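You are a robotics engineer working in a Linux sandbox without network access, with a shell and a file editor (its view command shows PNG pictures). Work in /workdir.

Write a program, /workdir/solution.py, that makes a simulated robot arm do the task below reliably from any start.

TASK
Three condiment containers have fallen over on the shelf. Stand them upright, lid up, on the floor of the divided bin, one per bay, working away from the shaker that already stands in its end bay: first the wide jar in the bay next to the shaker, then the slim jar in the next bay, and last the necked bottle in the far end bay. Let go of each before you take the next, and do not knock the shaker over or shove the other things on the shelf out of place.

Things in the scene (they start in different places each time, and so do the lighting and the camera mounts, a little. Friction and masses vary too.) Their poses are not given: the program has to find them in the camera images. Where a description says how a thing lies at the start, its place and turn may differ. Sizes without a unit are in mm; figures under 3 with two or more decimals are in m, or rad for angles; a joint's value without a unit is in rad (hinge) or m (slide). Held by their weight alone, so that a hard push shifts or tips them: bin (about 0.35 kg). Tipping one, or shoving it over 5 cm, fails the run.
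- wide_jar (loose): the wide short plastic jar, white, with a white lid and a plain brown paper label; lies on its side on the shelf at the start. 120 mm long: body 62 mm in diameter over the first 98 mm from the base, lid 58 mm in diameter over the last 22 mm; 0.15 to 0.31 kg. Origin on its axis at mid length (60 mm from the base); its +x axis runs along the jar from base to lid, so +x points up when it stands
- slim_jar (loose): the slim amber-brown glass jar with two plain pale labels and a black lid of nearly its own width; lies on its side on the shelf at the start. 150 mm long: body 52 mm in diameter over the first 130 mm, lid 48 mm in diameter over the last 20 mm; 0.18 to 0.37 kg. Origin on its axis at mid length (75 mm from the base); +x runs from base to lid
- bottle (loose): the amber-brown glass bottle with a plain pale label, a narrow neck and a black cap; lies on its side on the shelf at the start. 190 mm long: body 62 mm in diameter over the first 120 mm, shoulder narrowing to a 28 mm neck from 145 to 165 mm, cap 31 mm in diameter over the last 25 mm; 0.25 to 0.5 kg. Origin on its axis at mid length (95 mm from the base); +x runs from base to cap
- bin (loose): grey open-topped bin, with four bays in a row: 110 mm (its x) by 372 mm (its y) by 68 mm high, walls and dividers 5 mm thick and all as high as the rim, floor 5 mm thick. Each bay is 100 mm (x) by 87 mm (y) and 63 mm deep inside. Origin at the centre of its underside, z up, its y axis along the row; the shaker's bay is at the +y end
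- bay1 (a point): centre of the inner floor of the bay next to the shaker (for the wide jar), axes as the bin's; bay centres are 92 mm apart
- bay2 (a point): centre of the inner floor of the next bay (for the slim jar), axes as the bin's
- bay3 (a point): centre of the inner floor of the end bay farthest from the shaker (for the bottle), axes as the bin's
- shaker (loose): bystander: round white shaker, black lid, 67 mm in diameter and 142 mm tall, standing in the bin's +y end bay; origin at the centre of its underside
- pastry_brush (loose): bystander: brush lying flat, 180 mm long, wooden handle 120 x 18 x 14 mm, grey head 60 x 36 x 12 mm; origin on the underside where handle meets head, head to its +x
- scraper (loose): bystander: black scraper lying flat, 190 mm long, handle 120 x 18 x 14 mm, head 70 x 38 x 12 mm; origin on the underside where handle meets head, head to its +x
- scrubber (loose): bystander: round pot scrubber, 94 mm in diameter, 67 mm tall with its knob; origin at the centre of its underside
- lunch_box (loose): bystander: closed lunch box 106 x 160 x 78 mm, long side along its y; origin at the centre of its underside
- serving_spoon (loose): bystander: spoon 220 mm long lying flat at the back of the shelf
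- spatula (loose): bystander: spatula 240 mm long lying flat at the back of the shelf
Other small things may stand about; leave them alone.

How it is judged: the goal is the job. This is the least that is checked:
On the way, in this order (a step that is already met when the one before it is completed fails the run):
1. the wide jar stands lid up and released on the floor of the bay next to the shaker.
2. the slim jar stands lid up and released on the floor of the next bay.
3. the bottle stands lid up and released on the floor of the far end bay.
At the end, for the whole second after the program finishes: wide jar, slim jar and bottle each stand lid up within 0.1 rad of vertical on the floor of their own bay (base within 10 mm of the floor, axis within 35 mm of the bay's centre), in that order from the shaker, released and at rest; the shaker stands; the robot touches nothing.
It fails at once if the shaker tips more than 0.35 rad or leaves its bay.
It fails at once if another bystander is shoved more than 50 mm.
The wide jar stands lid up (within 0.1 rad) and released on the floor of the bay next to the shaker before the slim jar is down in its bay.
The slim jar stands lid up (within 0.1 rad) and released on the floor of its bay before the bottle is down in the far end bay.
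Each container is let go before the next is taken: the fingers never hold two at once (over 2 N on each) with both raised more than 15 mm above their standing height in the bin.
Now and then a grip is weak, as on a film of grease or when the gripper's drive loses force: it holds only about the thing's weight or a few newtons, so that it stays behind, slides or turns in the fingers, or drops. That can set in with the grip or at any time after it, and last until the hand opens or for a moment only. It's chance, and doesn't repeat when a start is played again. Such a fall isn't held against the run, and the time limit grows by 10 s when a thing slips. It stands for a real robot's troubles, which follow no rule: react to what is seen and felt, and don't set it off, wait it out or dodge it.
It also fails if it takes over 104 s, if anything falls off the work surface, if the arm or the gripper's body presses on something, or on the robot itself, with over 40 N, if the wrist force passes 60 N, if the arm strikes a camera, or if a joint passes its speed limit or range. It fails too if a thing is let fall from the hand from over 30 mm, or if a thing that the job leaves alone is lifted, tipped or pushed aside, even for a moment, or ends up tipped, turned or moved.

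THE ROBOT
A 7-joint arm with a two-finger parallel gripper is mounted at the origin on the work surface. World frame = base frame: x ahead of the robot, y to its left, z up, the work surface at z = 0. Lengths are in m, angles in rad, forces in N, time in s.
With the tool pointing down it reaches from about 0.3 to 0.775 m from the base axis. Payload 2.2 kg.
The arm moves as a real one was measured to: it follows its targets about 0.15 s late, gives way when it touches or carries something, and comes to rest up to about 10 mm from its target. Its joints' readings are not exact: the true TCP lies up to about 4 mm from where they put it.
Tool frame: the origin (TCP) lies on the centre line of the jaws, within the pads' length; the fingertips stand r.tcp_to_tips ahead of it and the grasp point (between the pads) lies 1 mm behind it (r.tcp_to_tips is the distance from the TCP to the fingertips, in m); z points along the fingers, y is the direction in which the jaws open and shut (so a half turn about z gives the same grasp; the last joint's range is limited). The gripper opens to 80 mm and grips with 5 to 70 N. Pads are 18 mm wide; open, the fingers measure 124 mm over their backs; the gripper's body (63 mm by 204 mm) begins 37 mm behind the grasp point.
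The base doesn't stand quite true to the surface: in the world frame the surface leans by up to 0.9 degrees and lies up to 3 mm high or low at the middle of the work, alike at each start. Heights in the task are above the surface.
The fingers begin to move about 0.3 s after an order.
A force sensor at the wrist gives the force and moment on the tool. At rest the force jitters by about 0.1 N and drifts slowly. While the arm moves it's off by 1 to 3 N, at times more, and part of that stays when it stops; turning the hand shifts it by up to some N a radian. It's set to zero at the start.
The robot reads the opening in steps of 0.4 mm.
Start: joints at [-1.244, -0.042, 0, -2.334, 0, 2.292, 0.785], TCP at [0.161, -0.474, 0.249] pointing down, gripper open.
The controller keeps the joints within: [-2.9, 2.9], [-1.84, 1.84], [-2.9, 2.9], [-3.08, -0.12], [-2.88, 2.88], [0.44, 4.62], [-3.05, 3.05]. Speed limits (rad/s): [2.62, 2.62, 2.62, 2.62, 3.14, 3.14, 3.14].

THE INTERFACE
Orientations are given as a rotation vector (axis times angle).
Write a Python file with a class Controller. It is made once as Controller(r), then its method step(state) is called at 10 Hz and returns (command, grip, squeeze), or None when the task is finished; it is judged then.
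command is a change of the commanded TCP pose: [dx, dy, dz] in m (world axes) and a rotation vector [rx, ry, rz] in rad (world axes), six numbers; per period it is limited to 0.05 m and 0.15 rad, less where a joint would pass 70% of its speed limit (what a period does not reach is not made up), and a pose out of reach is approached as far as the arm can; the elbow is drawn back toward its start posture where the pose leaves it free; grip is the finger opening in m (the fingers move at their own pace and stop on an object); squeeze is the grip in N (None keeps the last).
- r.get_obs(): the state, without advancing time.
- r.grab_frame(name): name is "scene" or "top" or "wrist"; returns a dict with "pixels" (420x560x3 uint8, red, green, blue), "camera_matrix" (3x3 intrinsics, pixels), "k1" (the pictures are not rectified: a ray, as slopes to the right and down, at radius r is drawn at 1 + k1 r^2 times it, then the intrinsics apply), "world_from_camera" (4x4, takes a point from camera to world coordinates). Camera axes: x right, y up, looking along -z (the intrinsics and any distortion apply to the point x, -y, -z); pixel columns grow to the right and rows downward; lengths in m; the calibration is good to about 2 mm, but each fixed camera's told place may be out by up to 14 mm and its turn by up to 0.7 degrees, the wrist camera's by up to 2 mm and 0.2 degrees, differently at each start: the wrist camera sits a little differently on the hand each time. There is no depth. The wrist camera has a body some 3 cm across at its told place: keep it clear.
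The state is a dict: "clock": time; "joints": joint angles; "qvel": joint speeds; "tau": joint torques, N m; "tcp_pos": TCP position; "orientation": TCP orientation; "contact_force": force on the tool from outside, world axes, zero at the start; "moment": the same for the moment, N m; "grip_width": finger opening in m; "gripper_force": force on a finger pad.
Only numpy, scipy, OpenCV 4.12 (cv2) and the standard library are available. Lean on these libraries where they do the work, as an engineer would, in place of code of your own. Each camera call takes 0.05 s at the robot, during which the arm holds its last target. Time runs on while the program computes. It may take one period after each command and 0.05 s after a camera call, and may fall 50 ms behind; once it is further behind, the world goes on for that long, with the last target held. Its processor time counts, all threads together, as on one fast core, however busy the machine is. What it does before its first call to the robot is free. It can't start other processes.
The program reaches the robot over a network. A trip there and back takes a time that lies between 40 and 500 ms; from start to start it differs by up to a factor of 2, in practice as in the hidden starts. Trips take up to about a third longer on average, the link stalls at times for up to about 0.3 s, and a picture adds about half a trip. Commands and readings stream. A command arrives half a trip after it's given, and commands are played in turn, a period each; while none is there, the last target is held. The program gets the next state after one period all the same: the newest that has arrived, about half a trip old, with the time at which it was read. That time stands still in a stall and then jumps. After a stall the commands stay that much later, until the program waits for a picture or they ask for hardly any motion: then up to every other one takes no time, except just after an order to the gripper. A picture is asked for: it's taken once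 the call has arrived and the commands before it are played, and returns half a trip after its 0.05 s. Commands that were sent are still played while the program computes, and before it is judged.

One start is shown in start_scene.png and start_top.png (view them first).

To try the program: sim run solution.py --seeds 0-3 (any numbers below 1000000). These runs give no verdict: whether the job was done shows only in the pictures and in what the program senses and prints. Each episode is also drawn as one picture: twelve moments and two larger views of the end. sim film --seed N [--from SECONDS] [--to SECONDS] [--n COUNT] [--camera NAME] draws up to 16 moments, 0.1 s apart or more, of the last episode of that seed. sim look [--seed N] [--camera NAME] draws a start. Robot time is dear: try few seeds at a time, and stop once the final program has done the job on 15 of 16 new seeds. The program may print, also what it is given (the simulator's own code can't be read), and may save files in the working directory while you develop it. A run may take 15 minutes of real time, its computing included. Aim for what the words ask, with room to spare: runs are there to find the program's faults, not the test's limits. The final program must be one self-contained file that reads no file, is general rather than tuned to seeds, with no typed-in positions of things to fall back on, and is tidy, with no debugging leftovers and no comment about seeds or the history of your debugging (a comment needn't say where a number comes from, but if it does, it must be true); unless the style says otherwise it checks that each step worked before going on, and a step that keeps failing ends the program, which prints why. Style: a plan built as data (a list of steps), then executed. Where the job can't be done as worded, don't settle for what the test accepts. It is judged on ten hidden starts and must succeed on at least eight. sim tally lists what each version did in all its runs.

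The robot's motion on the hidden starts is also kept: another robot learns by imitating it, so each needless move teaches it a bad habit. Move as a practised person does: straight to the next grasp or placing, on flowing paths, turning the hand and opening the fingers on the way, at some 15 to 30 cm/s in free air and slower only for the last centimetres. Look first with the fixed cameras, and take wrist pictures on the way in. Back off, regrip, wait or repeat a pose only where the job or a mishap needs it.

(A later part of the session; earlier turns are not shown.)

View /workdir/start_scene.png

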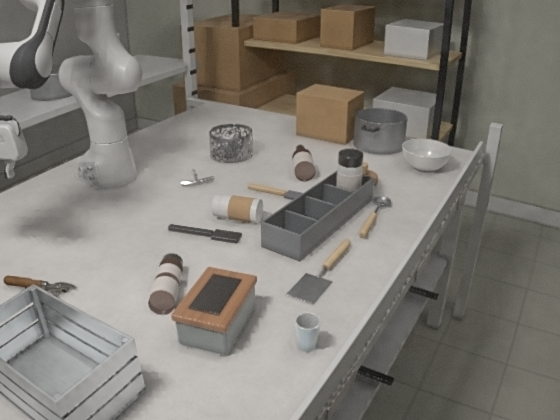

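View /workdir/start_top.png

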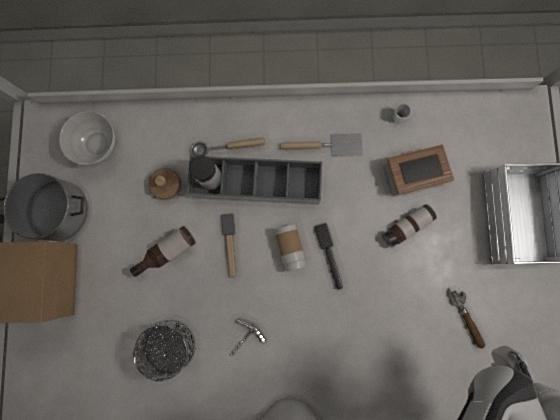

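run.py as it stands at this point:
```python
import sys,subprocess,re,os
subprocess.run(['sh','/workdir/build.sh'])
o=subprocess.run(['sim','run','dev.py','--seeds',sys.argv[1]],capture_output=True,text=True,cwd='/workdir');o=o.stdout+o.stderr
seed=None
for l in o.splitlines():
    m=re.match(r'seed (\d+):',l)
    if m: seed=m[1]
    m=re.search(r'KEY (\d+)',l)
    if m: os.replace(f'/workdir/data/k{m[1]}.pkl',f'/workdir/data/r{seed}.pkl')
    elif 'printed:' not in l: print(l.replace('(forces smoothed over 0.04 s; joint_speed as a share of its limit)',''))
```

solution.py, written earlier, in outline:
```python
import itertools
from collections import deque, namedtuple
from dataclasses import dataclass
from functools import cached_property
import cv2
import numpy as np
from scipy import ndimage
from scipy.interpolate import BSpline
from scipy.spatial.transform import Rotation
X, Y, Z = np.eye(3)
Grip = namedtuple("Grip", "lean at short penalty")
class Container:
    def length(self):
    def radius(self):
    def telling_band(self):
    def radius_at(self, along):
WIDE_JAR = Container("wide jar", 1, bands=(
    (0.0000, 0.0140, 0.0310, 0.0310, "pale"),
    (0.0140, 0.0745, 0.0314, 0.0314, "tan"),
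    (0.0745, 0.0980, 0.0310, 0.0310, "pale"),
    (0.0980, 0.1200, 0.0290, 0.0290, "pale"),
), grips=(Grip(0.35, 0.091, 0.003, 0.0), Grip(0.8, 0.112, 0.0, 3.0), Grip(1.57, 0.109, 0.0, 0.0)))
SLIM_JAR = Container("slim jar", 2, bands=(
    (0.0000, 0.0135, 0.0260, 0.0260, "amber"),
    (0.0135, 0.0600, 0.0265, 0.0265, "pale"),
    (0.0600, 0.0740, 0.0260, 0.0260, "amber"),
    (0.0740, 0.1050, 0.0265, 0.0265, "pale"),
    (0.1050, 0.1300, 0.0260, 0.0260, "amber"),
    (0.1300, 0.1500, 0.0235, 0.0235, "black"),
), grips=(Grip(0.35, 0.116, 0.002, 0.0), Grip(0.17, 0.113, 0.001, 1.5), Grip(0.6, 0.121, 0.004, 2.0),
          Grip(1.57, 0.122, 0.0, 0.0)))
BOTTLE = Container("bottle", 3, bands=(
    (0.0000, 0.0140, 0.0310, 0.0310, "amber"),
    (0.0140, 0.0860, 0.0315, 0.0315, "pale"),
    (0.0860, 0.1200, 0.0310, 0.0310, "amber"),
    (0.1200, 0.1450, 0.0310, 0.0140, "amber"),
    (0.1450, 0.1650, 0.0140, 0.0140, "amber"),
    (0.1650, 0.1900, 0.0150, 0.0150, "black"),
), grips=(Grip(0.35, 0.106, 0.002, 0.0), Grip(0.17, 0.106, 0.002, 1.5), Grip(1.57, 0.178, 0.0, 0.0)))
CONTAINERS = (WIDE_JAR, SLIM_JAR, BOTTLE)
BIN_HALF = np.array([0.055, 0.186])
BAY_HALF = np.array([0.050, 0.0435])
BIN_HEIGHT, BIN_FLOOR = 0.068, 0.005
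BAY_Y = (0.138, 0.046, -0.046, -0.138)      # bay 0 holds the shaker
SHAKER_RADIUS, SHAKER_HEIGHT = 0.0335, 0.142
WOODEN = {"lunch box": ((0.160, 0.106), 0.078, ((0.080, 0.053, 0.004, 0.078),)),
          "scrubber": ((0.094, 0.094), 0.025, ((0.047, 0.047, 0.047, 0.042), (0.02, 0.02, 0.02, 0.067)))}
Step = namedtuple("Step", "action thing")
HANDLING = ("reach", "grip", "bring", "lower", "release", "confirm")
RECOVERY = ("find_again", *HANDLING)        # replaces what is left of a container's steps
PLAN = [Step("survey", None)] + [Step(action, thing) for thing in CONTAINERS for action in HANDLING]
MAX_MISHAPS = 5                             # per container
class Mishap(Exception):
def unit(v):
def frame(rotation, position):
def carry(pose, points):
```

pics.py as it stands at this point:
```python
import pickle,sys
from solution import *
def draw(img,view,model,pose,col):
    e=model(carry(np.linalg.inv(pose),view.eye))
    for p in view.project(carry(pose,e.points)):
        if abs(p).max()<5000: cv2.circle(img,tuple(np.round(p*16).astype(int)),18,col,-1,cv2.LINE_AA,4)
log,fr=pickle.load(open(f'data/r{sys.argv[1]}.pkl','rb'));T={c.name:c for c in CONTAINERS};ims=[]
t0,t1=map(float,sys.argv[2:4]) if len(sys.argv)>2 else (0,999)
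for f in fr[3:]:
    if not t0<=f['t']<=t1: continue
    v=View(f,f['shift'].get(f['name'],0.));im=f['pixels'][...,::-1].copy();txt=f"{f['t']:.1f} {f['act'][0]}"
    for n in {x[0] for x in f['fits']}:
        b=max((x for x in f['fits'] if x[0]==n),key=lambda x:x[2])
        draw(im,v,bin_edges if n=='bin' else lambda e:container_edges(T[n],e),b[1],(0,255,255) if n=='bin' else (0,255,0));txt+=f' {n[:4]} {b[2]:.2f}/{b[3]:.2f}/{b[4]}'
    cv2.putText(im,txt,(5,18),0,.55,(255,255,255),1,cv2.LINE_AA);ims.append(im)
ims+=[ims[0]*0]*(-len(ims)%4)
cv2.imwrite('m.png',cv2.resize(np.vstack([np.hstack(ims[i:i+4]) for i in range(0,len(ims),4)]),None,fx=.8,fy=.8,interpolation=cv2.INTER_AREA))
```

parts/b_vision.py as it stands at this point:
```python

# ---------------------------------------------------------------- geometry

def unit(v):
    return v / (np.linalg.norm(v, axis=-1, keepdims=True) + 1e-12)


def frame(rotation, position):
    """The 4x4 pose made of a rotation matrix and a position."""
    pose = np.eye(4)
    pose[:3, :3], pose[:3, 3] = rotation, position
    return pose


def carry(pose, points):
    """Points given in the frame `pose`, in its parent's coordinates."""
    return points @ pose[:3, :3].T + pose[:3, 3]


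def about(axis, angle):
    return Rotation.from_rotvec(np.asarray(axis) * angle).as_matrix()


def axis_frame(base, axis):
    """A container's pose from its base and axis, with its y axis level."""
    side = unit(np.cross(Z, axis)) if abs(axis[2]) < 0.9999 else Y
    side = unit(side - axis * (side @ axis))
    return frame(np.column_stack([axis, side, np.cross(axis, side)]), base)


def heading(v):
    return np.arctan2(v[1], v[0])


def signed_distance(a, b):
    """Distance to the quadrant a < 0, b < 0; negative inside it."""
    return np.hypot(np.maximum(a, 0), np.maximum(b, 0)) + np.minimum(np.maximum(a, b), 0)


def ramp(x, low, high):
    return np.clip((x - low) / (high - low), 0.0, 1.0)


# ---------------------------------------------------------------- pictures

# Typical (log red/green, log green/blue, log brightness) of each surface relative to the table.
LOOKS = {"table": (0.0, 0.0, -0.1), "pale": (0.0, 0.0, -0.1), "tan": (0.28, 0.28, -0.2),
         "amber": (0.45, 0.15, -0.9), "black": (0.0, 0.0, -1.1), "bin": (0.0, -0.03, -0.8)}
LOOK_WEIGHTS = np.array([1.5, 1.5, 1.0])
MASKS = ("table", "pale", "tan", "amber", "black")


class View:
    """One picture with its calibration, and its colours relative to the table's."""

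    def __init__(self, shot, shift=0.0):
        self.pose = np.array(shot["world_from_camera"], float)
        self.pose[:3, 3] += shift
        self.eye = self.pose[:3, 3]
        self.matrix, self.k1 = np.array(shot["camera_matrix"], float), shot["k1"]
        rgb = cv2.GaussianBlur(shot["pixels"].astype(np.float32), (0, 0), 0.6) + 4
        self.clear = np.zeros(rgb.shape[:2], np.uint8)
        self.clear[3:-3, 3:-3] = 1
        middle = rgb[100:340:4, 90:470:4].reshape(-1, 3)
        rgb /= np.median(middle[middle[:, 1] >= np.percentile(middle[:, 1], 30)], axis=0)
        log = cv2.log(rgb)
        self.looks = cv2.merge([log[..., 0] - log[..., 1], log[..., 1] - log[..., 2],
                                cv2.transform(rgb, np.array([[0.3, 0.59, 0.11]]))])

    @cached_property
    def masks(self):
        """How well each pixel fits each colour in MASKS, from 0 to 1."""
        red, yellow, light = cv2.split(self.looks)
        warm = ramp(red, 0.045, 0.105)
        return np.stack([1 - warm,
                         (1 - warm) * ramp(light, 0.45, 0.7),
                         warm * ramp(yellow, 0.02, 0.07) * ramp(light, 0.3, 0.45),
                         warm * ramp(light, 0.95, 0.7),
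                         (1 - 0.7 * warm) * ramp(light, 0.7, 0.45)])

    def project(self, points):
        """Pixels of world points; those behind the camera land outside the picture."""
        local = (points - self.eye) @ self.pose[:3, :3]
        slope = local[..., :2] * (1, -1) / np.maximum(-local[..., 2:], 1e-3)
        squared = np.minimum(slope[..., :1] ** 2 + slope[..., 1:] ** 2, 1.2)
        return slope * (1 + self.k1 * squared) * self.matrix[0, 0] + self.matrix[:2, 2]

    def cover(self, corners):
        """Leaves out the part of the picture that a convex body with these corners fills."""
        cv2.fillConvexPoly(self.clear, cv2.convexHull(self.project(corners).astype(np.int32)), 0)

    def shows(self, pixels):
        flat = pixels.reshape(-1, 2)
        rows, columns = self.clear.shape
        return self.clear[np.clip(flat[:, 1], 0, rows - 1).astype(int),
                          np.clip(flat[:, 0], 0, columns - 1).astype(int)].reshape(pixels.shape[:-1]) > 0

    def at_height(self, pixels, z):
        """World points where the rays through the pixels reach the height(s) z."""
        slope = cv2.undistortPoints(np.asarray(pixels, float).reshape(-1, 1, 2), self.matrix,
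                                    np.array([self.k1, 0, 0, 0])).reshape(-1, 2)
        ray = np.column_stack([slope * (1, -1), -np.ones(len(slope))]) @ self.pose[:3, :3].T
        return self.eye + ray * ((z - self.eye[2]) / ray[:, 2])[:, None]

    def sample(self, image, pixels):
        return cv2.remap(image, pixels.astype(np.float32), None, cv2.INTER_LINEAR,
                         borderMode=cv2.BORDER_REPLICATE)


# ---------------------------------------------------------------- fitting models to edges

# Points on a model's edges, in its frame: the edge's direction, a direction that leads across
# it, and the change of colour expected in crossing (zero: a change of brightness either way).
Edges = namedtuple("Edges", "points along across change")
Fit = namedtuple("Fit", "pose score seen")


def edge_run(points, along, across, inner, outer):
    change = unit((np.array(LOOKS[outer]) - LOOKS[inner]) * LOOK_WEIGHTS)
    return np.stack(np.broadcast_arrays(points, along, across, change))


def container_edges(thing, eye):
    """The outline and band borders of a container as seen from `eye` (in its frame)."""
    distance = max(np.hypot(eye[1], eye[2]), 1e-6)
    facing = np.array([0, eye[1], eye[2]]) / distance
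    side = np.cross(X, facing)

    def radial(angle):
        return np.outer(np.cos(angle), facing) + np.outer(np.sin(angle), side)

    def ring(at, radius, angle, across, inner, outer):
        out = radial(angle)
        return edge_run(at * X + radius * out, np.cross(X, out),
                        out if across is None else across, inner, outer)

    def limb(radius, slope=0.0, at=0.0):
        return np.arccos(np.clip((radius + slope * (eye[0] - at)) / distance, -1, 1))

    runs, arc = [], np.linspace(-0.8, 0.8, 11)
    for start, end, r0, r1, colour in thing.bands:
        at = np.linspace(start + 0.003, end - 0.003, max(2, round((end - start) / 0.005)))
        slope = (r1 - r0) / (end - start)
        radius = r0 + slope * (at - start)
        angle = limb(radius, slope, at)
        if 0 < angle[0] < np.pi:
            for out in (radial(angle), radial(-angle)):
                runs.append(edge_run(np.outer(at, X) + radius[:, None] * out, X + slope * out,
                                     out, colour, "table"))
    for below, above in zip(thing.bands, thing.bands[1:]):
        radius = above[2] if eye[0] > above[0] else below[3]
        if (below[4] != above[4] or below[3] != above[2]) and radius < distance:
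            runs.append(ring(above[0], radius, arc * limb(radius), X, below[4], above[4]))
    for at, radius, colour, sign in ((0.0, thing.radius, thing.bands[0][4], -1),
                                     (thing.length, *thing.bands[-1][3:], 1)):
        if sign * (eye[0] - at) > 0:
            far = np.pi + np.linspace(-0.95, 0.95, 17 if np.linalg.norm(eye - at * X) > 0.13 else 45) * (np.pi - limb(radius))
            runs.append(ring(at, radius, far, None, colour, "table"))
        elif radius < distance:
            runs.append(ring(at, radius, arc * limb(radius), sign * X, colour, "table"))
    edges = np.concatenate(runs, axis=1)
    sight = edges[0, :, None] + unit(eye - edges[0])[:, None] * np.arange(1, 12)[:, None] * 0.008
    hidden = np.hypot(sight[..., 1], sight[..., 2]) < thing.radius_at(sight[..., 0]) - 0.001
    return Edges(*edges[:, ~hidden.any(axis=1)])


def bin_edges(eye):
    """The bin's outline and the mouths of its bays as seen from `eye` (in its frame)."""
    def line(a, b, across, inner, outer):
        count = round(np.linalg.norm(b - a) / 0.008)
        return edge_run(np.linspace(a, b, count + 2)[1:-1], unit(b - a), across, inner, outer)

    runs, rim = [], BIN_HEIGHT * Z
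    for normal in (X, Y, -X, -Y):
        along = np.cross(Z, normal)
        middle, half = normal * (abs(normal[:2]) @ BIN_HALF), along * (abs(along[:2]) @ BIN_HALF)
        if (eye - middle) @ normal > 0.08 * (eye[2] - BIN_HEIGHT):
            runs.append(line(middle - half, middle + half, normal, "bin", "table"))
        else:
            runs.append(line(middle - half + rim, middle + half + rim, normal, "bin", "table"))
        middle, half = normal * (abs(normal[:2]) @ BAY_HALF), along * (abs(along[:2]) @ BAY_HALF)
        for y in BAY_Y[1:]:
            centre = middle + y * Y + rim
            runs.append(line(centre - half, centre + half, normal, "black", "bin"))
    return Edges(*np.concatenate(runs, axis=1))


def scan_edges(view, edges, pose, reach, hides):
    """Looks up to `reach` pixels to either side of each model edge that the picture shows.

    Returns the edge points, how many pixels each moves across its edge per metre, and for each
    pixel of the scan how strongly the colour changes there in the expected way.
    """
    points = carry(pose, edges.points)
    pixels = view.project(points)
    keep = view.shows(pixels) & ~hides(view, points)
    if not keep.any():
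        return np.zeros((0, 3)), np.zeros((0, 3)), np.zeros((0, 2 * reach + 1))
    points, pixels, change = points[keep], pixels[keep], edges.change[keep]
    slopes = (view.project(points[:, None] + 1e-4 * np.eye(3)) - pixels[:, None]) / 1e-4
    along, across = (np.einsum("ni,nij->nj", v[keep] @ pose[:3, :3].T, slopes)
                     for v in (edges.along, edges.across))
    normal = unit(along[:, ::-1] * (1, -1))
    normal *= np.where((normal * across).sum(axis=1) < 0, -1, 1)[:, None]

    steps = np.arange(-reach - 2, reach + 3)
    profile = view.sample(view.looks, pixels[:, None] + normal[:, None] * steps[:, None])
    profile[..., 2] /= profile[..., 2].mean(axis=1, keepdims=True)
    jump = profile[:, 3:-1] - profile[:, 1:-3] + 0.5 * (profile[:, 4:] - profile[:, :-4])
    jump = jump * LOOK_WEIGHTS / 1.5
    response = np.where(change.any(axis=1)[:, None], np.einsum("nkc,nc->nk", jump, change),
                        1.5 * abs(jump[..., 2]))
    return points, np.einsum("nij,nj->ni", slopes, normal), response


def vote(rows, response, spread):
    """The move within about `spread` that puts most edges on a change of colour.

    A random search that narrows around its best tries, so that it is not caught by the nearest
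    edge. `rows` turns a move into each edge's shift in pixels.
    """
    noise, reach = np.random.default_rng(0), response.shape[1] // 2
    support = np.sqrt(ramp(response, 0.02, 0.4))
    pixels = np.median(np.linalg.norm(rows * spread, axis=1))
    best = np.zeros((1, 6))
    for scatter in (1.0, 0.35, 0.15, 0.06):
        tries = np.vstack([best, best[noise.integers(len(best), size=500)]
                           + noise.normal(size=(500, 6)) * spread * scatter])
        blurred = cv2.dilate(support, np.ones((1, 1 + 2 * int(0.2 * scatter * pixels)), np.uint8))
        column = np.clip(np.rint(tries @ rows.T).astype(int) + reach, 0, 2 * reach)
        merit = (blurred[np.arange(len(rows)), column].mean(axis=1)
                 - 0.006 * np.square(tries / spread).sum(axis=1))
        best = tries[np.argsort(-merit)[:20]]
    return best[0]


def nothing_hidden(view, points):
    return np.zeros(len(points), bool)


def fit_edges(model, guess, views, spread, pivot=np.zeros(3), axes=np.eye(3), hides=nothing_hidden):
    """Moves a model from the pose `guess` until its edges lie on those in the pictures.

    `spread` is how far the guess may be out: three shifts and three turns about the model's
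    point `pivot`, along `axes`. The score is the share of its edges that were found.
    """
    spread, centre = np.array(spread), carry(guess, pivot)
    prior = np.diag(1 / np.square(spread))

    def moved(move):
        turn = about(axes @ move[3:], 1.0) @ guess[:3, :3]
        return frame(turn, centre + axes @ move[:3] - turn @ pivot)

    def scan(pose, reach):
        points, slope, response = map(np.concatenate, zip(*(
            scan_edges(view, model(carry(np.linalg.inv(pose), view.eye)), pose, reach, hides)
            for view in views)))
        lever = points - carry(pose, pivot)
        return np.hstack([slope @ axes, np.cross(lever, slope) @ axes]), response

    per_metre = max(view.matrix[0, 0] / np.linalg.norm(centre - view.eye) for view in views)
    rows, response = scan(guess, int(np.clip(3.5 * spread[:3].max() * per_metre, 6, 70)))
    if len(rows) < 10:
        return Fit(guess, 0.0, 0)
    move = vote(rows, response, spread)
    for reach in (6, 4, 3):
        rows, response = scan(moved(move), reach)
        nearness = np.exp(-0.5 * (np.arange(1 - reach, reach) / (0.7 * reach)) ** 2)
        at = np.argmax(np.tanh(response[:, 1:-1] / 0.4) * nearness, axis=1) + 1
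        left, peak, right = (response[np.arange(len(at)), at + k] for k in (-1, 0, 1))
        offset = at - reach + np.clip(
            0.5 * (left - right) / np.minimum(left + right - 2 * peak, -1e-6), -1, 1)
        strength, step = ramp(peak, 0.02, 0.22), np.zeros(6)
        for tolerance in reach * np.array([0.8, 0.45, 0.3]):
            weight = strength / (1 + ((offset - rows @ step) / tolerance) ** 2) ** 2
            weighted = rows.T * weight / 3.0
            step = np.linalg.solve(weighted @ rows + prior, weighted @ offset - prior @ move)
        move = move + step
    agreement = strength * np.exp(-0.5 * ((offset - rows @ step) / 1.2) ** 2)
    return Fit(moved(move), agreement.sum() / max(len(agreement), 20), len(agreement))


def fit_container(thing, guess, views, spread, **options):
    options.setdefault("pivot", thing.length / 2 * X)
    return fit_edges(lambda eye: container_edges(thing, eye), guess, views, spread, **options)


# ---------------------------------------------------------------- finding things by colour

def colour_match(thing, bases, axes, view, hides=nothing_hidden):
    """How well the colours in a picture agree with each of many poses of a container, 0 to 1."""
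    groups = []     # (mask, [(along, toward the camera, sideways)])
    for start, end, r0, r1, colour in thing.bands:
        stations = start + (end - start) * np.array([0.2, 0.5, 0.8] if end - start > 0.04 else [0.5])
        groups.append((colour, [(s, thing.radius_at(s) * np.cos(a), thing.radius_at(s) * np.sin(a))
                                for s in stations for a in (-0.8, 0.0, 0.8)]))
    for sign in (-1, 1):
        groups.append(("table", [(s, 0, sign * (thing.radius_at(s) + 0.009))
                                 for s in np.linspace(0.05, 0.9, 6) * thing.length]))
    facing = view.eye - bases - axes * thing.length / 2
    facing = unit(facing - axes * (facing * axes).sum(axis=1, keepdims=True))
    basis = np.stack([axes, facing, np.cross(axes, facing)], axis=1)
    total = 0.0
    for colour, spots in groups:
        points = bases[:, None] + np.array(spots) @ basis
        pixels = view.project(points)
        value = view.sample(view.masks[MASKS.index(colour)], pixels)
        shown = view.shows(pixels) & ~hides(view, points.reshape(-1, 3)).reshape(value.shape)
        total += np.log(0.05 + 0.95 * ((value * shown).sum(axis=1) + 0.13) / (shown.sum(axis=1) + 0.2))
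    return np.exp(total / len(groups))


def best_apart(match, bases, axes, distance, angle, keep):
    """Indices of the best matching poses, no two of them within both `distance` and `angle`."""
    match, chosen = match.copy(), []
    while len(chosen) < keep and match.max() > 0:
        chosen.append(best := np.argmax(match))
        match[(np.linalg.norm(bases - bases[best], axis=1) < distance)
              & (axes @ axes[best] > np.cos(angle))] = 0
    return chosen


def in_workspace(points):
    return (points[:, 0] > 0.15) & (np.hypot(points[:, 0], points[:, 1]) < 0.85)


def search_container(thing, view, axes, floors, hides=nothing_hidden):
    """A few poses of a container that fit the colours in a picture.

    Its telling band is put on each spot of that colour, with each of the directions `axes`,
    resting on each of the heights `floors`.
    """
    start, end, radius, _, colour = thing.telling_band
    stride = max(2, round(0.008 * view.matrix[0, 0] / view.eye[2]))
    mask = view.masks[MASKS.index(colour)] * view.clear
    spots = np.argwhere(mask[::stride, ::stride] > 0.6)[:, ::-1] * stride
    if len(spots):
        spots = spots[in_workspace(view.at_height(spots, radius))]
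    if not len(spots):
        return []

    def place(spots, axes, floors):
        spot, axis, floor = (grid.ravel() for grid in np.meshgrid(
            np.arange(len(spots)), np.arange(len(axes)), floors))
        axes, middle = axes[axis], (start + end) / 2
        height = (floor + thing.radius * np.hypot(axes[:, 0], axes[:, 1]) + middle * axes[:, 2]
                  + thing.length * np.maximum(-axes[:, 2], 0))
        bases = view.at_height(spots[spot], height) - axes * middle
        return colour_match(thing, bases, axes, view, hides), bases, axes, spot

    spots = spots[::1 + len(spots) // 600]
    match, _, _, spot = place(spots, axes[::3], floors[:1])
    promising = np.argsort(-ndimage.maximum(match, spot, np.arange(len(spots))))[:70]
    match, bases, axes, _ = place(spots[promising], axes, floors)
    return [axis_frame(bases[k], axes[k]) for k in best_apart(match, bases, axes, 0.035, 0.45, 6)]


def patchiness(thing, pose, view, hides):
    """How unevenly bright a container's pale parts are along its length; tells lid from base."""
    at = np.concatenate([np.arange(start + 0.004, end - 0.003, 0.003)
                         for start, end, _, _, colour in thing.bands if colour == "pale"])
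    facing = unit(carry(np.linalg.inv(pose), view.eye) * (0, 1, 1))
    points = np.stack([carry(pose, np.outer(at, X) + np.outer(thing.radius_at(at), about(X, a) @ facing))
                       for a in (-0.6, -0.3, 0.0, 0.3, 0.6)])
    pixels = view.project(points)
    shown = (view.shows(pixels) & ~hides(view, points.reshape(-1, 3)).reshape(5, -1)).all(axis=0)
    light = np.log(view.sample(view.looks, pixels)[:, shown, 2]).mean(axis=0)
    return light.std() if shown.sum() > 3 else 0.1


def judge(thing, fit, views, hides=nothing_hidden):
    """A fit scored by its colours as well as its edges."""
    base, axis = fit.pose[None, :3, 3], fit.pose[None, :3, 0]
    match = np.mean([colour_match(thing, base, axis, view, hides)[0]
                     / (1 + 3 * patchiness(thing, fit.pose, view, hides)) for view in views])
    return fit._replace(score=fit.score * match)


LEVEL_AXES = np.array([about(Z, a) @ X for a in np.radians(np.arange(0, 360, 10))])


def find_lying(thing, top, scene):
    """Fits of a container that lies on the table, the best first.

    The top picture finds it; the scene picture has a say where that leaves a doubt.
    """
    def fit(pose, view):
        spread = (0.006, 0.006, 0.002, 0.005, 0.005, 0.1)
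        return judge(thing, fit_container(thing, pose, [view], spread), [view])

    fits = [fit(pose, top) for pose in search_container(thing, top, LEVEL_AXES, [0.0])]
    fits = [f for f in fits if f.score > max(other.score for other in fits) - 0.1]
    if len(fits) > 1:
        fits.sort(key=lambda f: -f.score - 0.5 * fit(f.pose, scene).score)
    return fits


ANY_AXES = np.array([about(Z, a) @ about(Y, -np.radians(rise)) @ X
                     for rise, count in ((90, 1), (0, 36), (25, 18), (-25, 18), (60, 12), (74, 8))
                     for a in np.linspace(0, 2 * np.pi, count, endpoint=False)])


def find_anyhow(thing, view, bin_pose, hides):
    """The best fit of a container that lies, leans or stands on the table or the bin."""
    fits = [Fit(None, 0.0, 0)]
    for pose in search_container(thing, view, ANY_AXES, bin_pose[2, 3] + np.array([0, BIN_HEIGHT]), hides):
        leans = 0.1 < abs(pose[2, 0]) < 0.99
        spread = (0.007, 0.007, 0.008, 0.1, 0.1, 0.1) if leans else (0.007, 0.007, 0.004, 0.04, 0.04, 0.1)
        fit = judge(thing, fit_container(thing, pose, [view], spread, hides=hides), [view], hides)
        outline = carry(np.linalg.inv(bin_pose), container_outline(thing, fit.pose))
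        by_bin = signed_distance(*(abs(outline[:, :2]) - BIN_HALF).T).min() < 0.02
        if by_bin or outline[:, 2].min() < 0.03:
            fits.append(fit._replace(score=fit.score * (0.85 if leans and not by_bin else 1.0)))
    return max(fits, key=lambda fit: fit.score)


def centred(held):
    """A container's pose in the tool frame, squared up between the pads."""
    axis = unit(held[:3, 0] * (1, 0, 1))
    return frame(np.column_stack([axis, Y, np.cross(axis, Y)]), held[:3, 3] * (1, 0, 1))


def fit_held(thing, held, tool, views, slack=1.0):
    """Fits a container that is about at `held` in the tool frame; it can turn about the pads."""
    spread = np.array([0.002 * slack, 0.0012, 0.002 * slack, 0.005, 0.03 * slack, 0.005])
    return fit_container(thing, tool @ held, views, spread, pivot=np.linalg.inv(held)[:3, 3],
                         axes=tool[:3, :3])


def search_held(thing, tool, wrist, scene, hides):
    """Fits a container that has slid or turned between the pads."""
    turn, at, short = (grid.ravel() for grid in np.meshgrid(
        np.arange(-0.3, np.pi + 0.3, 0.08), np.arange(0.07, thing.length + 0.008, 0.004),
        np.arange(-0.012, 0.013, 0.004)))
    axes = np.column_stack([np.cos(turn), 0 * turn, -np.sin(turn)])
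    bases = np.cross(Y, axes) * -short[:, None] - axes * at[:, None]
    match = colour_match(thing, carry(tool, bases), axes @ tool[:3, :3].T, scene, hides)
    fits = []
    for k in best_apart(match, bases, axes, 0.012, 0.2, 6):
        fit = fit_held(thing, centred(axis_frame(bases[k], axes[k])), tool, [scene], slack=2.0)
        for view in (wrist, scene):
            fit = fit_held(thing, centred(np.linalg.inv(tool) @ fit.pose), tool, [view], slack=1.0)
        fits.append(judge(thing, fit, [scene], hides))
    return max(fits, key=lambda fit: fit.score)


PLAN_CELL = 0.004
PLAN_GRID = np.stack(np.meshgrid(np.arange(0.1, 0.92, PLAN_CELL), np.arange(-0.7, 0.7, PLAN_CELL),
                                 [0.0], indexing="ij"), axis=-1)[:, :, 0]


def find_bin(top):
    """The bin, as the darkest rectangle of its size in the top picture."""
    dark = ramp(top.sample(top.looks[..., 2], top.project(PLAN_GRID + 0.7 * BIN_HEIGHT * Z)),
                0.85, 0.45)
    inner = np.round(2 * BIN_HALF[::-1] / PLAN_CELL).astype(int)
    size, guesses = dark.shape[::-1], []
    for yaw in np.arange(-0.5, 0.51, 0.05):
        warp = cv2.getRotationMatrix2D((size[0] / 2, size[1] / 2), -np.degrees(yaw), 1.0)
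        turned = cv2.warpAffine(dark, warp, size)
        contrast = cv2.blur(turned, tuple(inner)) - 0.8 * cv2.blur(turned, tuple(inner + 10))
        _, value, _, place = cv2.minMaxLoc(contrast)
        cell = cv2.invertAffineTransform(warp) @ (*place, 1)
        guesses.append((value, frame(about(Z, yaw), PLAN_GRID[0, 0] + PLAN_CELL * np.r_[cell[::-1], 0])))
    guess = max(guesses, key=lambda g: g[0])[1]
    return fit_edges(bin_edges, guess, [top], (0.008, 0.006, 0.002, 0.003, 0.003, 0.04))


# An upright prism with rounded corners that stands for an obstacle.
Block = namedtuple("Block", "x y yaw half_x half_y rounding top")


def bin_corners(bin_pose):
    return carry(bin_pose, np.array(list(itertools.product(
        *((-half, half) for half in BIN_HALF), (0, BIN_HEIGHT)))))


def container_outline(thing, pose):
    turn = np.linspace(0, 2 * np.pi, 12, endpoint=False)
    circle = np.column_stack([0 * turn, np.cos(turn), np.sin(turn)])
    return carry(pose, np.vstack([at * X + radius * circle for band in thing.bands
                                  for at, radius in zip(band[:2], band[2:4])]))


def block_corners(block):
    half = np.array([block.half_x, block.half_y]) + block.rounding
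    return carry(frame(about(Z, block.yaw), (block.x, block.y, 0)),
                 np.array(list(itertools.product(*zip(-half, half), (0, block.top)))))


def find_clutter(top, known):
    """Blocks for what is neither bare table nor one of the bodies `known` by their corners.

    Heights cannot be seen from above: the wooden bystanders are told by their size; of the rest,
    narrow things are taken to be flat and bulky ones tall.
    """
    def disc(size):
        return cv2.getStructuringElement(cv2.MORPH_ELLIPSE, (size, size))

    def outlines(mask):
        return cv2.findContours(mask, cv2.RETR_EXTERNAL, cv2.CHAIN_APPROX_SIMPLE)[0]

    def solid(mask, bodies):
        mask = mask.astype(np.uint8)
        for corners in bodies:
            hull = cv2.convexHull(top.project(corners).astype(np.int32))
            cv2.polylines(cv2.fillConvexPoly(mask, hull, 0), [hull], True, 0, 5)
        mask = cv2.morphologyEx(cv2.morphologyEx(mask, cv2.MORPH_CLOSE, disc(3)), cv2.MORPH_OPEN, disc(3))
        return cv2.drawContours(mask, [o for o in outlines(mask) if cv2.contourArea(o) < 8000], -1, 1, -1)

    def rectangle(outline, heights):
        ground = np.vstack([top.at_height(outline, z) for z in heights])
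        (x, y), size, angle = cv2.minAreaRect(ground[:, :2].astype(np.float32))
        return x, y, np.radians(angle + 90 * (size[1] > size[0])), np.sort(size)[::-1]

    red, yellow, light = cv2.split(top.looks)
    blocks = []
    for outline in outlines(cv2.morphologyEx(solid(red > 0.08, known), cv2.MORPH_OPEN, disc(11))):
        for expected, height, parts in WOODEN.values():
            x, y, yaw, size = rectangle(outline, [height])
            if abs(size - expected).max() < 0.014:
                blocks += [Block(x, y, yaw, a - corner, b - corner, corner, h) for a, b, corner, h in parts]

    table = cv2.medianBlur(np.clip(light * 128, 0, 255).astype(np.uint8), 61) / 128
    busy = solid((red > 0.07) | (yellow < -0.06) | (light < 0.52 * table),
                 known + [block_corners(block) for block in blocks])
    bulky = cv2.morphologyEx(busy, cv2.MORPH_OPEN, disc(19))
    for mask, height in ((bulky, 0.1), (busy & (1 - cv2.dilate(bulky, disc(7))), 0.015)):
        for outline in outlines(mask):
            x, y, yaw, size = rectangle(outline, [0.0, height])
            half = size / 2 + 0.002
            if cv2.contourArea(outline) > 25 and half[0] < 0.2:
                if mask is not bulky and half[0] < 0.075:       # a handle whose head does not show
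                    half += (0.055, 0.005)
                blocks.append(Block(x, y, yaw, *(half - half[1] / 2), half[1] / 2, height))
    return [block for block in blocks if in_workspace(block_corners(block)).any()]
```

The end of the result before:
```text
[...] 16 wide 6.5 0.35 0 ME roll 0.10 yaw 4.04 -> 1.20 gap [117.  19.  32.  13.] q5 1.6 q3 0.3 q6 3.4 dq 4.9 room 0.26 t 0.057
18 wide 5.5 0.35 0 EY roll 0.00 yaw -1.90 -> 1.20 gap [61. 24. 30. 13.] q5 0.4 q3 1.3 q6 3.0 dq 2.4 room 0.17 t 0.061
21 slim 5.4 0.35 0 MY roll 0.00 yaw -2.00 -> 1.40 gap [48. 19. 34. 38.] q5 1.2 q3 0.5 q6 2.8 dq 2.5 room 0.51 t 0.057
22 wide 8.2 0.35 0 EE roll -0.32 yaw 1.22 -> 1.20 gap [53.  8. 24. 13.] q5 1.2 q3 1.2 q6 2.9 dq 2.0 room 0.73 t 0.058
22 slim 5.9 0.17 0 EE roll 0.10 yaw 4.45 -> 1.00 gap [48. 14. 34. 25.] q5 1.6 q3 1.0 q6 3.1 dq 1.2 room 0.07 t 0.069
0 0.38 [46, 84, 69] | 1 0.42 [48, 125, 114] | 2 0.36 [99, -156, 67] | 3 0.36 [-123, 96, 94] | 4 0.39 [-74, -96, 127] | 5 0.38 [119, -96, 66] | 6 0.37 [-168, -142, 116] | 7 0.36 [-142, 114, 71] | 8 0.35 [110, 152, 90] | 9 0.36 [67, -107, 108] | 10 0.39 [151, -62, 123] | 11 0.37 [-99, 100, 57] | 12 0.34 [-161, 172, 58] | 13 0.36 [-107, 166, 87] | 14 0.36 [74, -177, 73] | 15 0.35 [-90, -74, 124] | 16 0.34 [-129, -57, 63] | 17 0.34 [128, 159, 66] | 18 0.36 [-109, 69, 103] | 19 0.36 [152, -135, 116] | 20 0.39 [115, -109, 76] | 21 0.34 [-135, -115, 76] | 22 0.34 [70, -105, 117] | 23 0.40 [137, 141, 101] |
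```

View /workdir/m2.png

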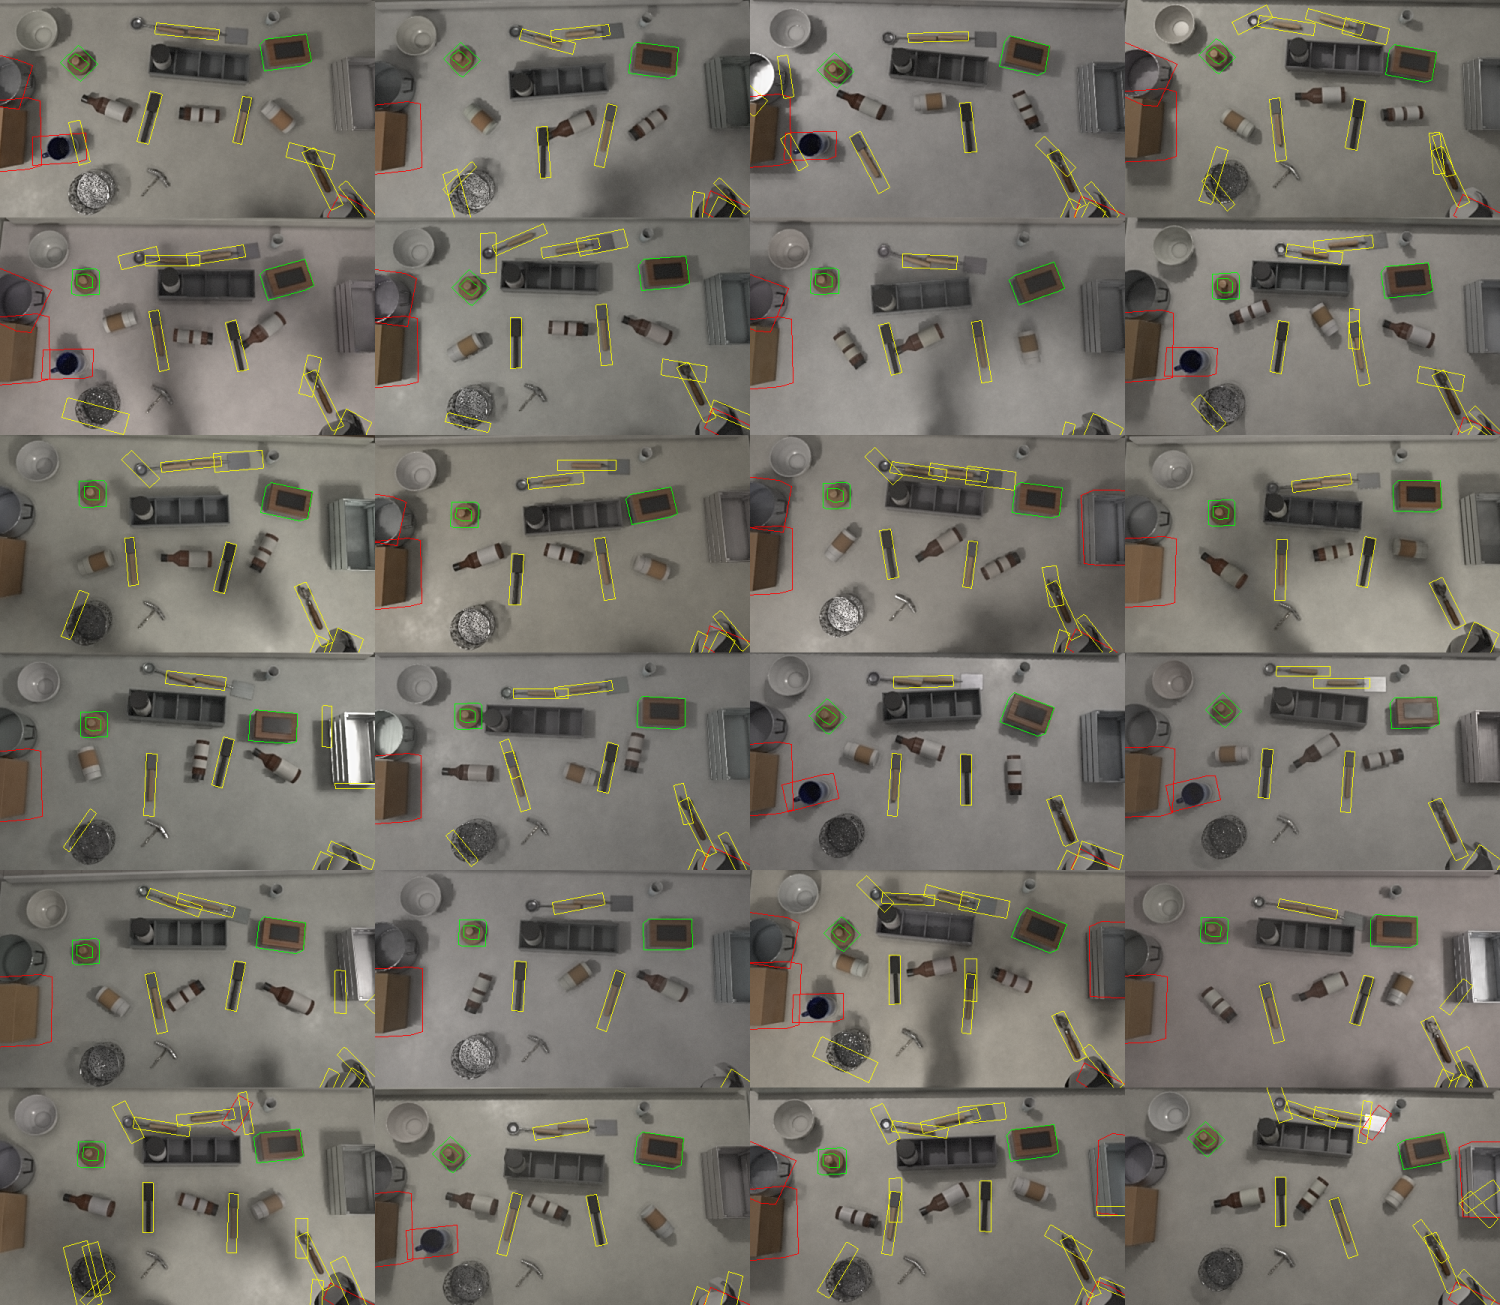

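```bash
cd /workdir; sed -i 's/mask is not bulky and half\[0\] < 0.075:      /mask is not bulky and 0.045 < half[0] < 0.075:/' parts/b_vision.py; cat > summ.py <<'E'
import pickle,sys
from solution import *
np.set_printoptions(precision=1,suppress=True,linewidth=220)
T={c.name:c for c in CONTAINERS}
for s in sys.argv[1:]:
    log,fr=pickle.load(open(f'data/r{s}.pkl','rb'));print('== seed',s)
    def err(l):
        tool=frame(Rotation.from_rotvec(l['orientation']).as_matrix(),l['tcp_pos']);e=Arm.difference(hand_frame(l['target']),tool);return e,tool
    B=log and fr[-1]['bin']
    for k,(l,n) in enumerate(zip(log,log[1:])):
        if l['act'][0]=='grip' and n['act'][0]=='bring':
            e,tool=err(l);F=np.array([x['contact_force'] for x in log[k-10:k+1]]);print(' %.1f grasp'%l['clock'],l['act'][1][:4],'e',e[:3]*1000,e[3:]*57.3,'dF',F[-1]-F[0],'w %.1f'%(l['grip_width']*1000),end=' ')
        if l['act'][0]=='lower' and n['act'][0]=='release':
            j=min(k+3,len(log)-1);e,tool=err(log[j]);P=np.linalg.inv(B)@tool@l['held'];F=np.array([x['contact_force'][2] for x in log[k-10:k+6]])
            print('| place',(P[:3,3]-[0,BAY_Y[T[l['act'][1]].bay],.005])*1000,'tilt %.3f'%np.arccos(P[2,0]),'dFz %.1f'%(F.max()-F[0]))
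    J=np.array([l['joints'] for l in log]);print('  room %.2f'%np.minimum(J-JOINT_LOW,JOINT_HIGH-J).min(),'trim max',abs(np.array([l['trim'] for l in log])).max(0)*1000)
    out=''
    for f in fr[3:]:
        out+='   %.1f %s %s:'%(f['t'],f['act'][0][:5],f['name'][0])
        for n in sorted({x[0] for x in f['fits']},key=lambda n:n=='bin'):
            b=max((x for x in f['fits'] if x[0]==n),key=lambda x:x[2]);out+=f' {n[:4]} {b[2]:.2f}/{b[3]:.2f}/{b[4]}'
            if n=='bin': out+=str((np.linalg.inv(B)@b[1])[:3,3]*1000)+'z%.1f'%(b[1][2,3]*1000)
            elif f['act'][0]=='confirm': P=np.linalg.inv(B)@b[1];out+=str((P[:3,3]-[0,BAY_Y[T[n].bay],.005])*1000)+'%.3f'%np.arccos(P[2,0])
            elif f['act'][0]=='reach': out+=' z%.1f'%((b[1][2,3]-T[n].radius)*1000)+' sh'+str((b[1][:3,3]-f['poses'][n][:3,3])*1000)
        out+='\n'
    print(out,end='')
E
time python3 run.py 12,16,22,3; python3 summ.py 12 16 22 3
```

```text
seed 12: ran (34.61 s, 0.33 s of it while the program computed)
  peaks : {'wrist_N': 5.6, 'joint_speed': 0.55}
      plan wide jar cost 4.0 (0.35, 0.091, 0.003, 0.0) (0, 0) [0.47 0.36 0.03 3.47 0.   0.35] yaw 1.0
      plan slim jar cost 5.4 (0.17, 0.113, 0.001, 1.5) (0, -0.1) [ 0.47 -0.06  0.03  3.   -0.1   0.17] yaw 1.0
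      plan bottle cost 6.9 (0.17, 0.106, 0.002, 1.5) (0, -0.32) [ 0.5  -0.34  0.04  1.02 -0.32  0.17] yaw 0.6
    32.9 s: all three containers stand in their bays
seed 16: ran (35.03 s, 0.33 s of it while the program computed)
  peaks : {'wrist_N': 4.88, 'joint_speed': 0.56}
      plan wide jar cost 6.5 (0.35, 0.091, 0.003, 0.0) (0, 0.1) [0.41 0.27 0.03 4.04 0.1  0.35] yaw 1.2
      plan slim jar cost 4.3 (0.35, 0.116, 0.002, 0.0) (0, 0) [ 0.48 -0.01  0.03 -0.99  0.    0.35] yaw 1.2
      plan bottle cost 2.3 (0.35, 0.106, 0.002, 0.0) (0, 0) [ 0.45 -0.35  0.04  1.09 -0.    0.35] yaw 0.8
    33.5 s: all three containers stand in their bays
seed 22: ran (34.31 s, 0.31 s of it while the program computed)
  peaks : {'wrist_N': 8.14, 'joint_speed': 0.53}
      plan wide jar cost 8.2 (0.35, 0.091, 0.003, 0.0) (0, -0.32) [ 0.53 -0.31  0.03  1.22 -0.32  0.35] yaw 1.2
      plan slim jar cost 6.1 (0.17, 0.113, 0.001, 1.5) (0, 0.1) [0.42 0.28 0.03 4.45 0.1  0.17] yaw 1.0
      plan bottle cost 3.0 (0.35, 0.106, 0.002, 0.0) (0, 0.1) [ 0.48 -0.    0.03  2.04  0.1   0.35] yaw 0.8
    32.6 s: all three containers stand in their bays
seed 3: ran (34.25 s, 0.51 s of it while the program computed)
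  peaks : {'wrist_N': 8.09, 'joint_speed': 0.55}
      plan wide jar cost 6.9 (0.35, 0.091, 0.003, 0.0) (0, 0) [ 0.41  0.27  0.03 -2.15  0.    0.35] yaw 1.2
      plan slim jar cost 2.5 (0.35, 0.116, 0.002, 0.0) (0, 0) [ 0.47 -0.29  0.03  1.67  0.    0.35] yaw 0.8
    20.3 s: the slim jar has moved in the fingers
      plan bottle cost 4.2 (0.35, 0.106, 0.002, 0.0) (0, -0.2) [ 0.54 -0.    0.03  1.64 -0.2   0.35] yaw 0.8
    32.6 s: all three containers stand in their bays
seed 3 drawn, picture: /workdir/pics/film_33_3.png
seed 12 drawn, picture: /workdir/pics/film_33_12.png
seed 16 drawn, picture: /workdir/pics/film_33_16.png
seed 22 drawn, picture: /workdir/pics/film_33_22.png
4 run
== seed 12
 7.5 grasp wide e [-3.8 -3.7  0.8] [-0.3  0.5  1. ] dF [-0.9 -0.   1.6] w 69.9 | place [-3.1  1.1 -2.3] tilt 0.008 dFz 9.6
 18.1 grasp slim e [-1.7 -0.5  0.5] [-0.   0.2 -0.8] dF [-0.6 -0.4  0.5] w 51.8 | place [-0.6 -2.6 -0.6] tilt 0.015 dFz 4.8
 27.8 grasp bott e [-1.6  1.2  1.1] [0.1 0.1 0.4] dF [-0.9 -0.1  0.2] w 63.5 | place [ 3.1 -1.7 -1.8] tilt 0.008 dFz 9.7
  room 0.42 trim max [10.8  9.3  3.5 23.9 40.9 45.6]
   5.2 reach w: wide 0.75/0.82/109 z3.1 sh[-2.2 -9.9  3.4] bin 0.00/0.00/0[-6.5 -0.4 -1. ]z3.3
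   10.3 bring w: bin 0.89/0.89/22[-1.5 -2.1 -0.1]z4.1
   13.4 confi w: wide 0.23/0.73/69[-4.  -9.7 -2.5]0.015 bin 0.92/0.92/56[-1.9 -2.5 -0.7]z3.5
   15.9 reach w: slim 0.84/0.88/143 z2.6 sh[ 3.5 -0.2 -0.7] bin 0.95/0.95/19[-2.5 -2.5 -0.9]z3.4
   20.6 bring w: bin 0.84/0.84/46[-1.3 -4.3 -0.8]z3.5
   23.5 confi w: slim 0.56/0.83/88[-0.  -2.3 -1.7]0.008 bin 0.79/0.79/57[-2.3 -4.8 -1.2]z3.1
   25.5 reach w: bott 0.74/0.79/137 z3.9 sh[ 5.1 -3.3  0.7] bin 0.00/0.00/0[-2.3 -4.8 -1.2]z3.1
   29.7 bring w: bin 0.65/0.65/36[0. 0. 0.]z4.3
   32.9 confi w: bott 0.58/0.89/110[ 4.1 -3.7 -2.3]0.020 bin 0.57/0.57/15[-5.9 -0.1 -1.2]z3.1
== seed 16
 7.7 grasp wide e [-1.1 -0.4  1.4] [ 0.   0.1 -0.6] dF [-0.4  0.1  1.3] w 69.9 | place [ 3.5  3.8 -0.6] tilt 0.011 dFz 4.8
 18.9 grasp slim e [-3.  -1.  -0.1] [-0.7  0.1  0.7] dF [-1.3 -1.6  1.5] w 56.7 | place [ 2.7  0.  -0.4] tilt 0.018 dFz 6.3
 28.7 grasp bott e [-1.1  0.8 -0. ] [ 0.4 -0.  -0.2] dF [1.4 0.5 0.7] w 65.0 | place [ 3.9  1.2 -0.4] tilt 0.018 dFz 6.1
  room 0.24 trim max [11.1  8.6  3.6 39.5 34.9 30.3]
   5.5 reach w: wide 0.69/0.81/109 z3.4 sh[10.3 10.8  3.7] bin 0.00/0.00/0[2.2 1.8 1.1]z3.5
   10.8 bring w: bin 0.68/0.68/17[ 1.9 -2.5  0.6]z3.0
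   13.9 confi w: wide 0.40/0.70/87[ 2.7  4.4 -1.9]0.025 bin 0.89/0.89/57[ 1.1  2.1 -0.2]z2.1
   17.1 reach w: slim 0.54/0.74/143 z4.7 sh[-4.2  0.3  1.3] bin 0.00/0.00/0[ 1.1  2.1 -0.2]z2.1
   21.9 bring w: bin 0.75/0.75/87[ 1.7 -3.  -0.1]z2.2
   25.0 confi w: slim 0.46/0.75/110[ 5.5 -2.5 -1.2]0.008 bin 0.90/0.90/100[ 0.8 -6.9 -0.6]z1.7
   26.9 reach w: bott 0.72/0.78/137 z6.0 sh[-3.2 -0.   2.7] bin 0.00/0.00/0[ 0.8 -6.9 -0.6]z1.7
   30.5 bring w: bin 0.74/0.74/50[0. 0. 0.]z2.4
   33.5 confi w: bott 0.55/0.81/118[ 1.7 -8.2 -1.8]0.022 bin 0.75/0.75/23[ 0.4  0.5 -0.4]z1.9
== seed 22
 5.8 grasp wide e [-4.1  2.4 -0.4] [0.7 0.6 0.1] dF [-0.5  0.3  0.1] w 67.7 | place [ 1.4  1.8 -0.1] tilt 0.026 dFz 7.8
 16.6 grasp slim e [-2.3 -0.8  0.7] [-0.1 -0.   1. ] dF [-0.9  0.  -0.3] w 52.5 | place [-2.2 -0.5  2.3] tilt 0.018 dFz 7.6
 27.5 grasp bott e [-2.2  0.4 -0.3] [ 0.4  0.4 -0.2] dF [ 0.3 -0.6  1. ] w 60.9 | place [4.  2.4 2.7] tilt 0.016 dFz 7.9
  room 0.07 trim max [10.7  9.3  3.7 43.8 30.2 33. ]
   3.3 reach w: wide 0.71/0.77/109 z1.7 sh[5.9 1.2 2.1] bin 0.00/0.00/0[-3.2 -1.8  2.4]z1.6
   7.7 bring w: bin 0.67/0.67/84[-2.3 -1.3  0.3]z-0.5
   10.9 confi w: wide 0.22/0.71/80[ 1.6 -1.9 -0.2]0.022 bin 0.89/0.89/48[-3.  -2.4  1.2]z0.4
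   14.2 reach w: slim 0.80/0.85/142 z1.7 sh[-2.   2.1 -0. ] bin 0.00/0.00/0[-3.  -2.4  1.2]z0.4
   20.0 bring w: bin 0.71/0.71/32[-0.4 -1.5  1.8]z1.0
   23.2 confi w: slim 0.57/0.78/93[ 0.9 -2.9  2.1]0.004 bin 0.80/0.80/56[-2.4 -3.2  1.8]z1.0
   25.5 reach w: bott 0.73/0.75/137 z2.3 sh[0.3 1.2 0.6] bin 0.78/0.78/41[-2.1  8.3  1.3]z0.5
   29.6 bring w: bin 0.83/0.83/64[-0.  0.  0.]z-0.8
   32.6 confi w: bott 0.44/0.70/133[ 2.9 -7.3  1.6]0.022 bin 0.74/0.74/26[-2.3  1.7  0.9]z0.1
== seed 3
 6.6 grasp wide e [-2.  -1.5  0.8] [ 0.   0.2 -0.1] dF [-1.   0.8 -0.3] w 60.9 | place [1.4 4.3 0.4] tilt 0.012 dFz 5.5
 18.3 grasp slim e [-2.1  1.6  0.1] [ 0.7  0.1 -0.4] dF [-0.3  1.7  1.9] w 57.8 | place [ 2.8 -0.4  6.2] tilt 0.021 dFz 8.7
 27.6 grasp bott e [-2.   0.2  0.3] [ 0.3  0.3 -0.2] dF [ 1.1  0.3 -1.3] w 69.2 | place [2.2 1.1 2.6] tilt 0.011 dFz 8.0
  room 0.19 trim max [10.7 10.3  5.7 34.9 34.  33. ]
   4.4 reach w: wide 0.77/0.83/109 z2.9 sh[-0.8  8.4  3.1] bin 0.00/0.00/0[0.7 1.4 1.6]z2.6
   10.8 bring w: bin 0.84/0.84/29[ 1.3 -0.7  0.7]z1.7
   14.2 confi w: wide 0.23/0.70/87[1.1 2.8 0.5]0.004 bin 0.87/0.87/54[-1.  -2.8  1.4]z2.4
   16.2 reach w: slim 0.76/0.84/143 z3.7 sh[-2.5  1.2  0.6] bin 0.00/0.00/0[-1.  -2.8  1.4]z2.4
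   20.3 bring w:
   20.3 bring s:
   20.3 bring w: slim 0.42/0.58/143 bin 0.80/0.80/73[ 0.4 -0.7 -0.5]z0.5
   23.7 confi w: slim 0.36/0.67/95[ -4.8 -11.5   2.3]0.008 bin 0.82/0.82/53[-1.4 -1.8  0.7]z1.7
   25.7 reach w: bott 0.70/0.75/137 z3.4 sh[-2.3 -0.2  0.4] bin 0.76/0.76/83[-1.4  6.2  1.8]z2.8
   29.7 bring w: bin 0.70/0.70/69[ 0. -0.  0.]z1.0
   32.6 confi w: bott 0.31/0.55/130[ 2.3 -6.6  1.4]0.020 bin 0.63/0.63/35[-2.5  1.6  0.8]z1.8

real	0m43.817s
user	0m0.048s
sys	0m0.024s
```

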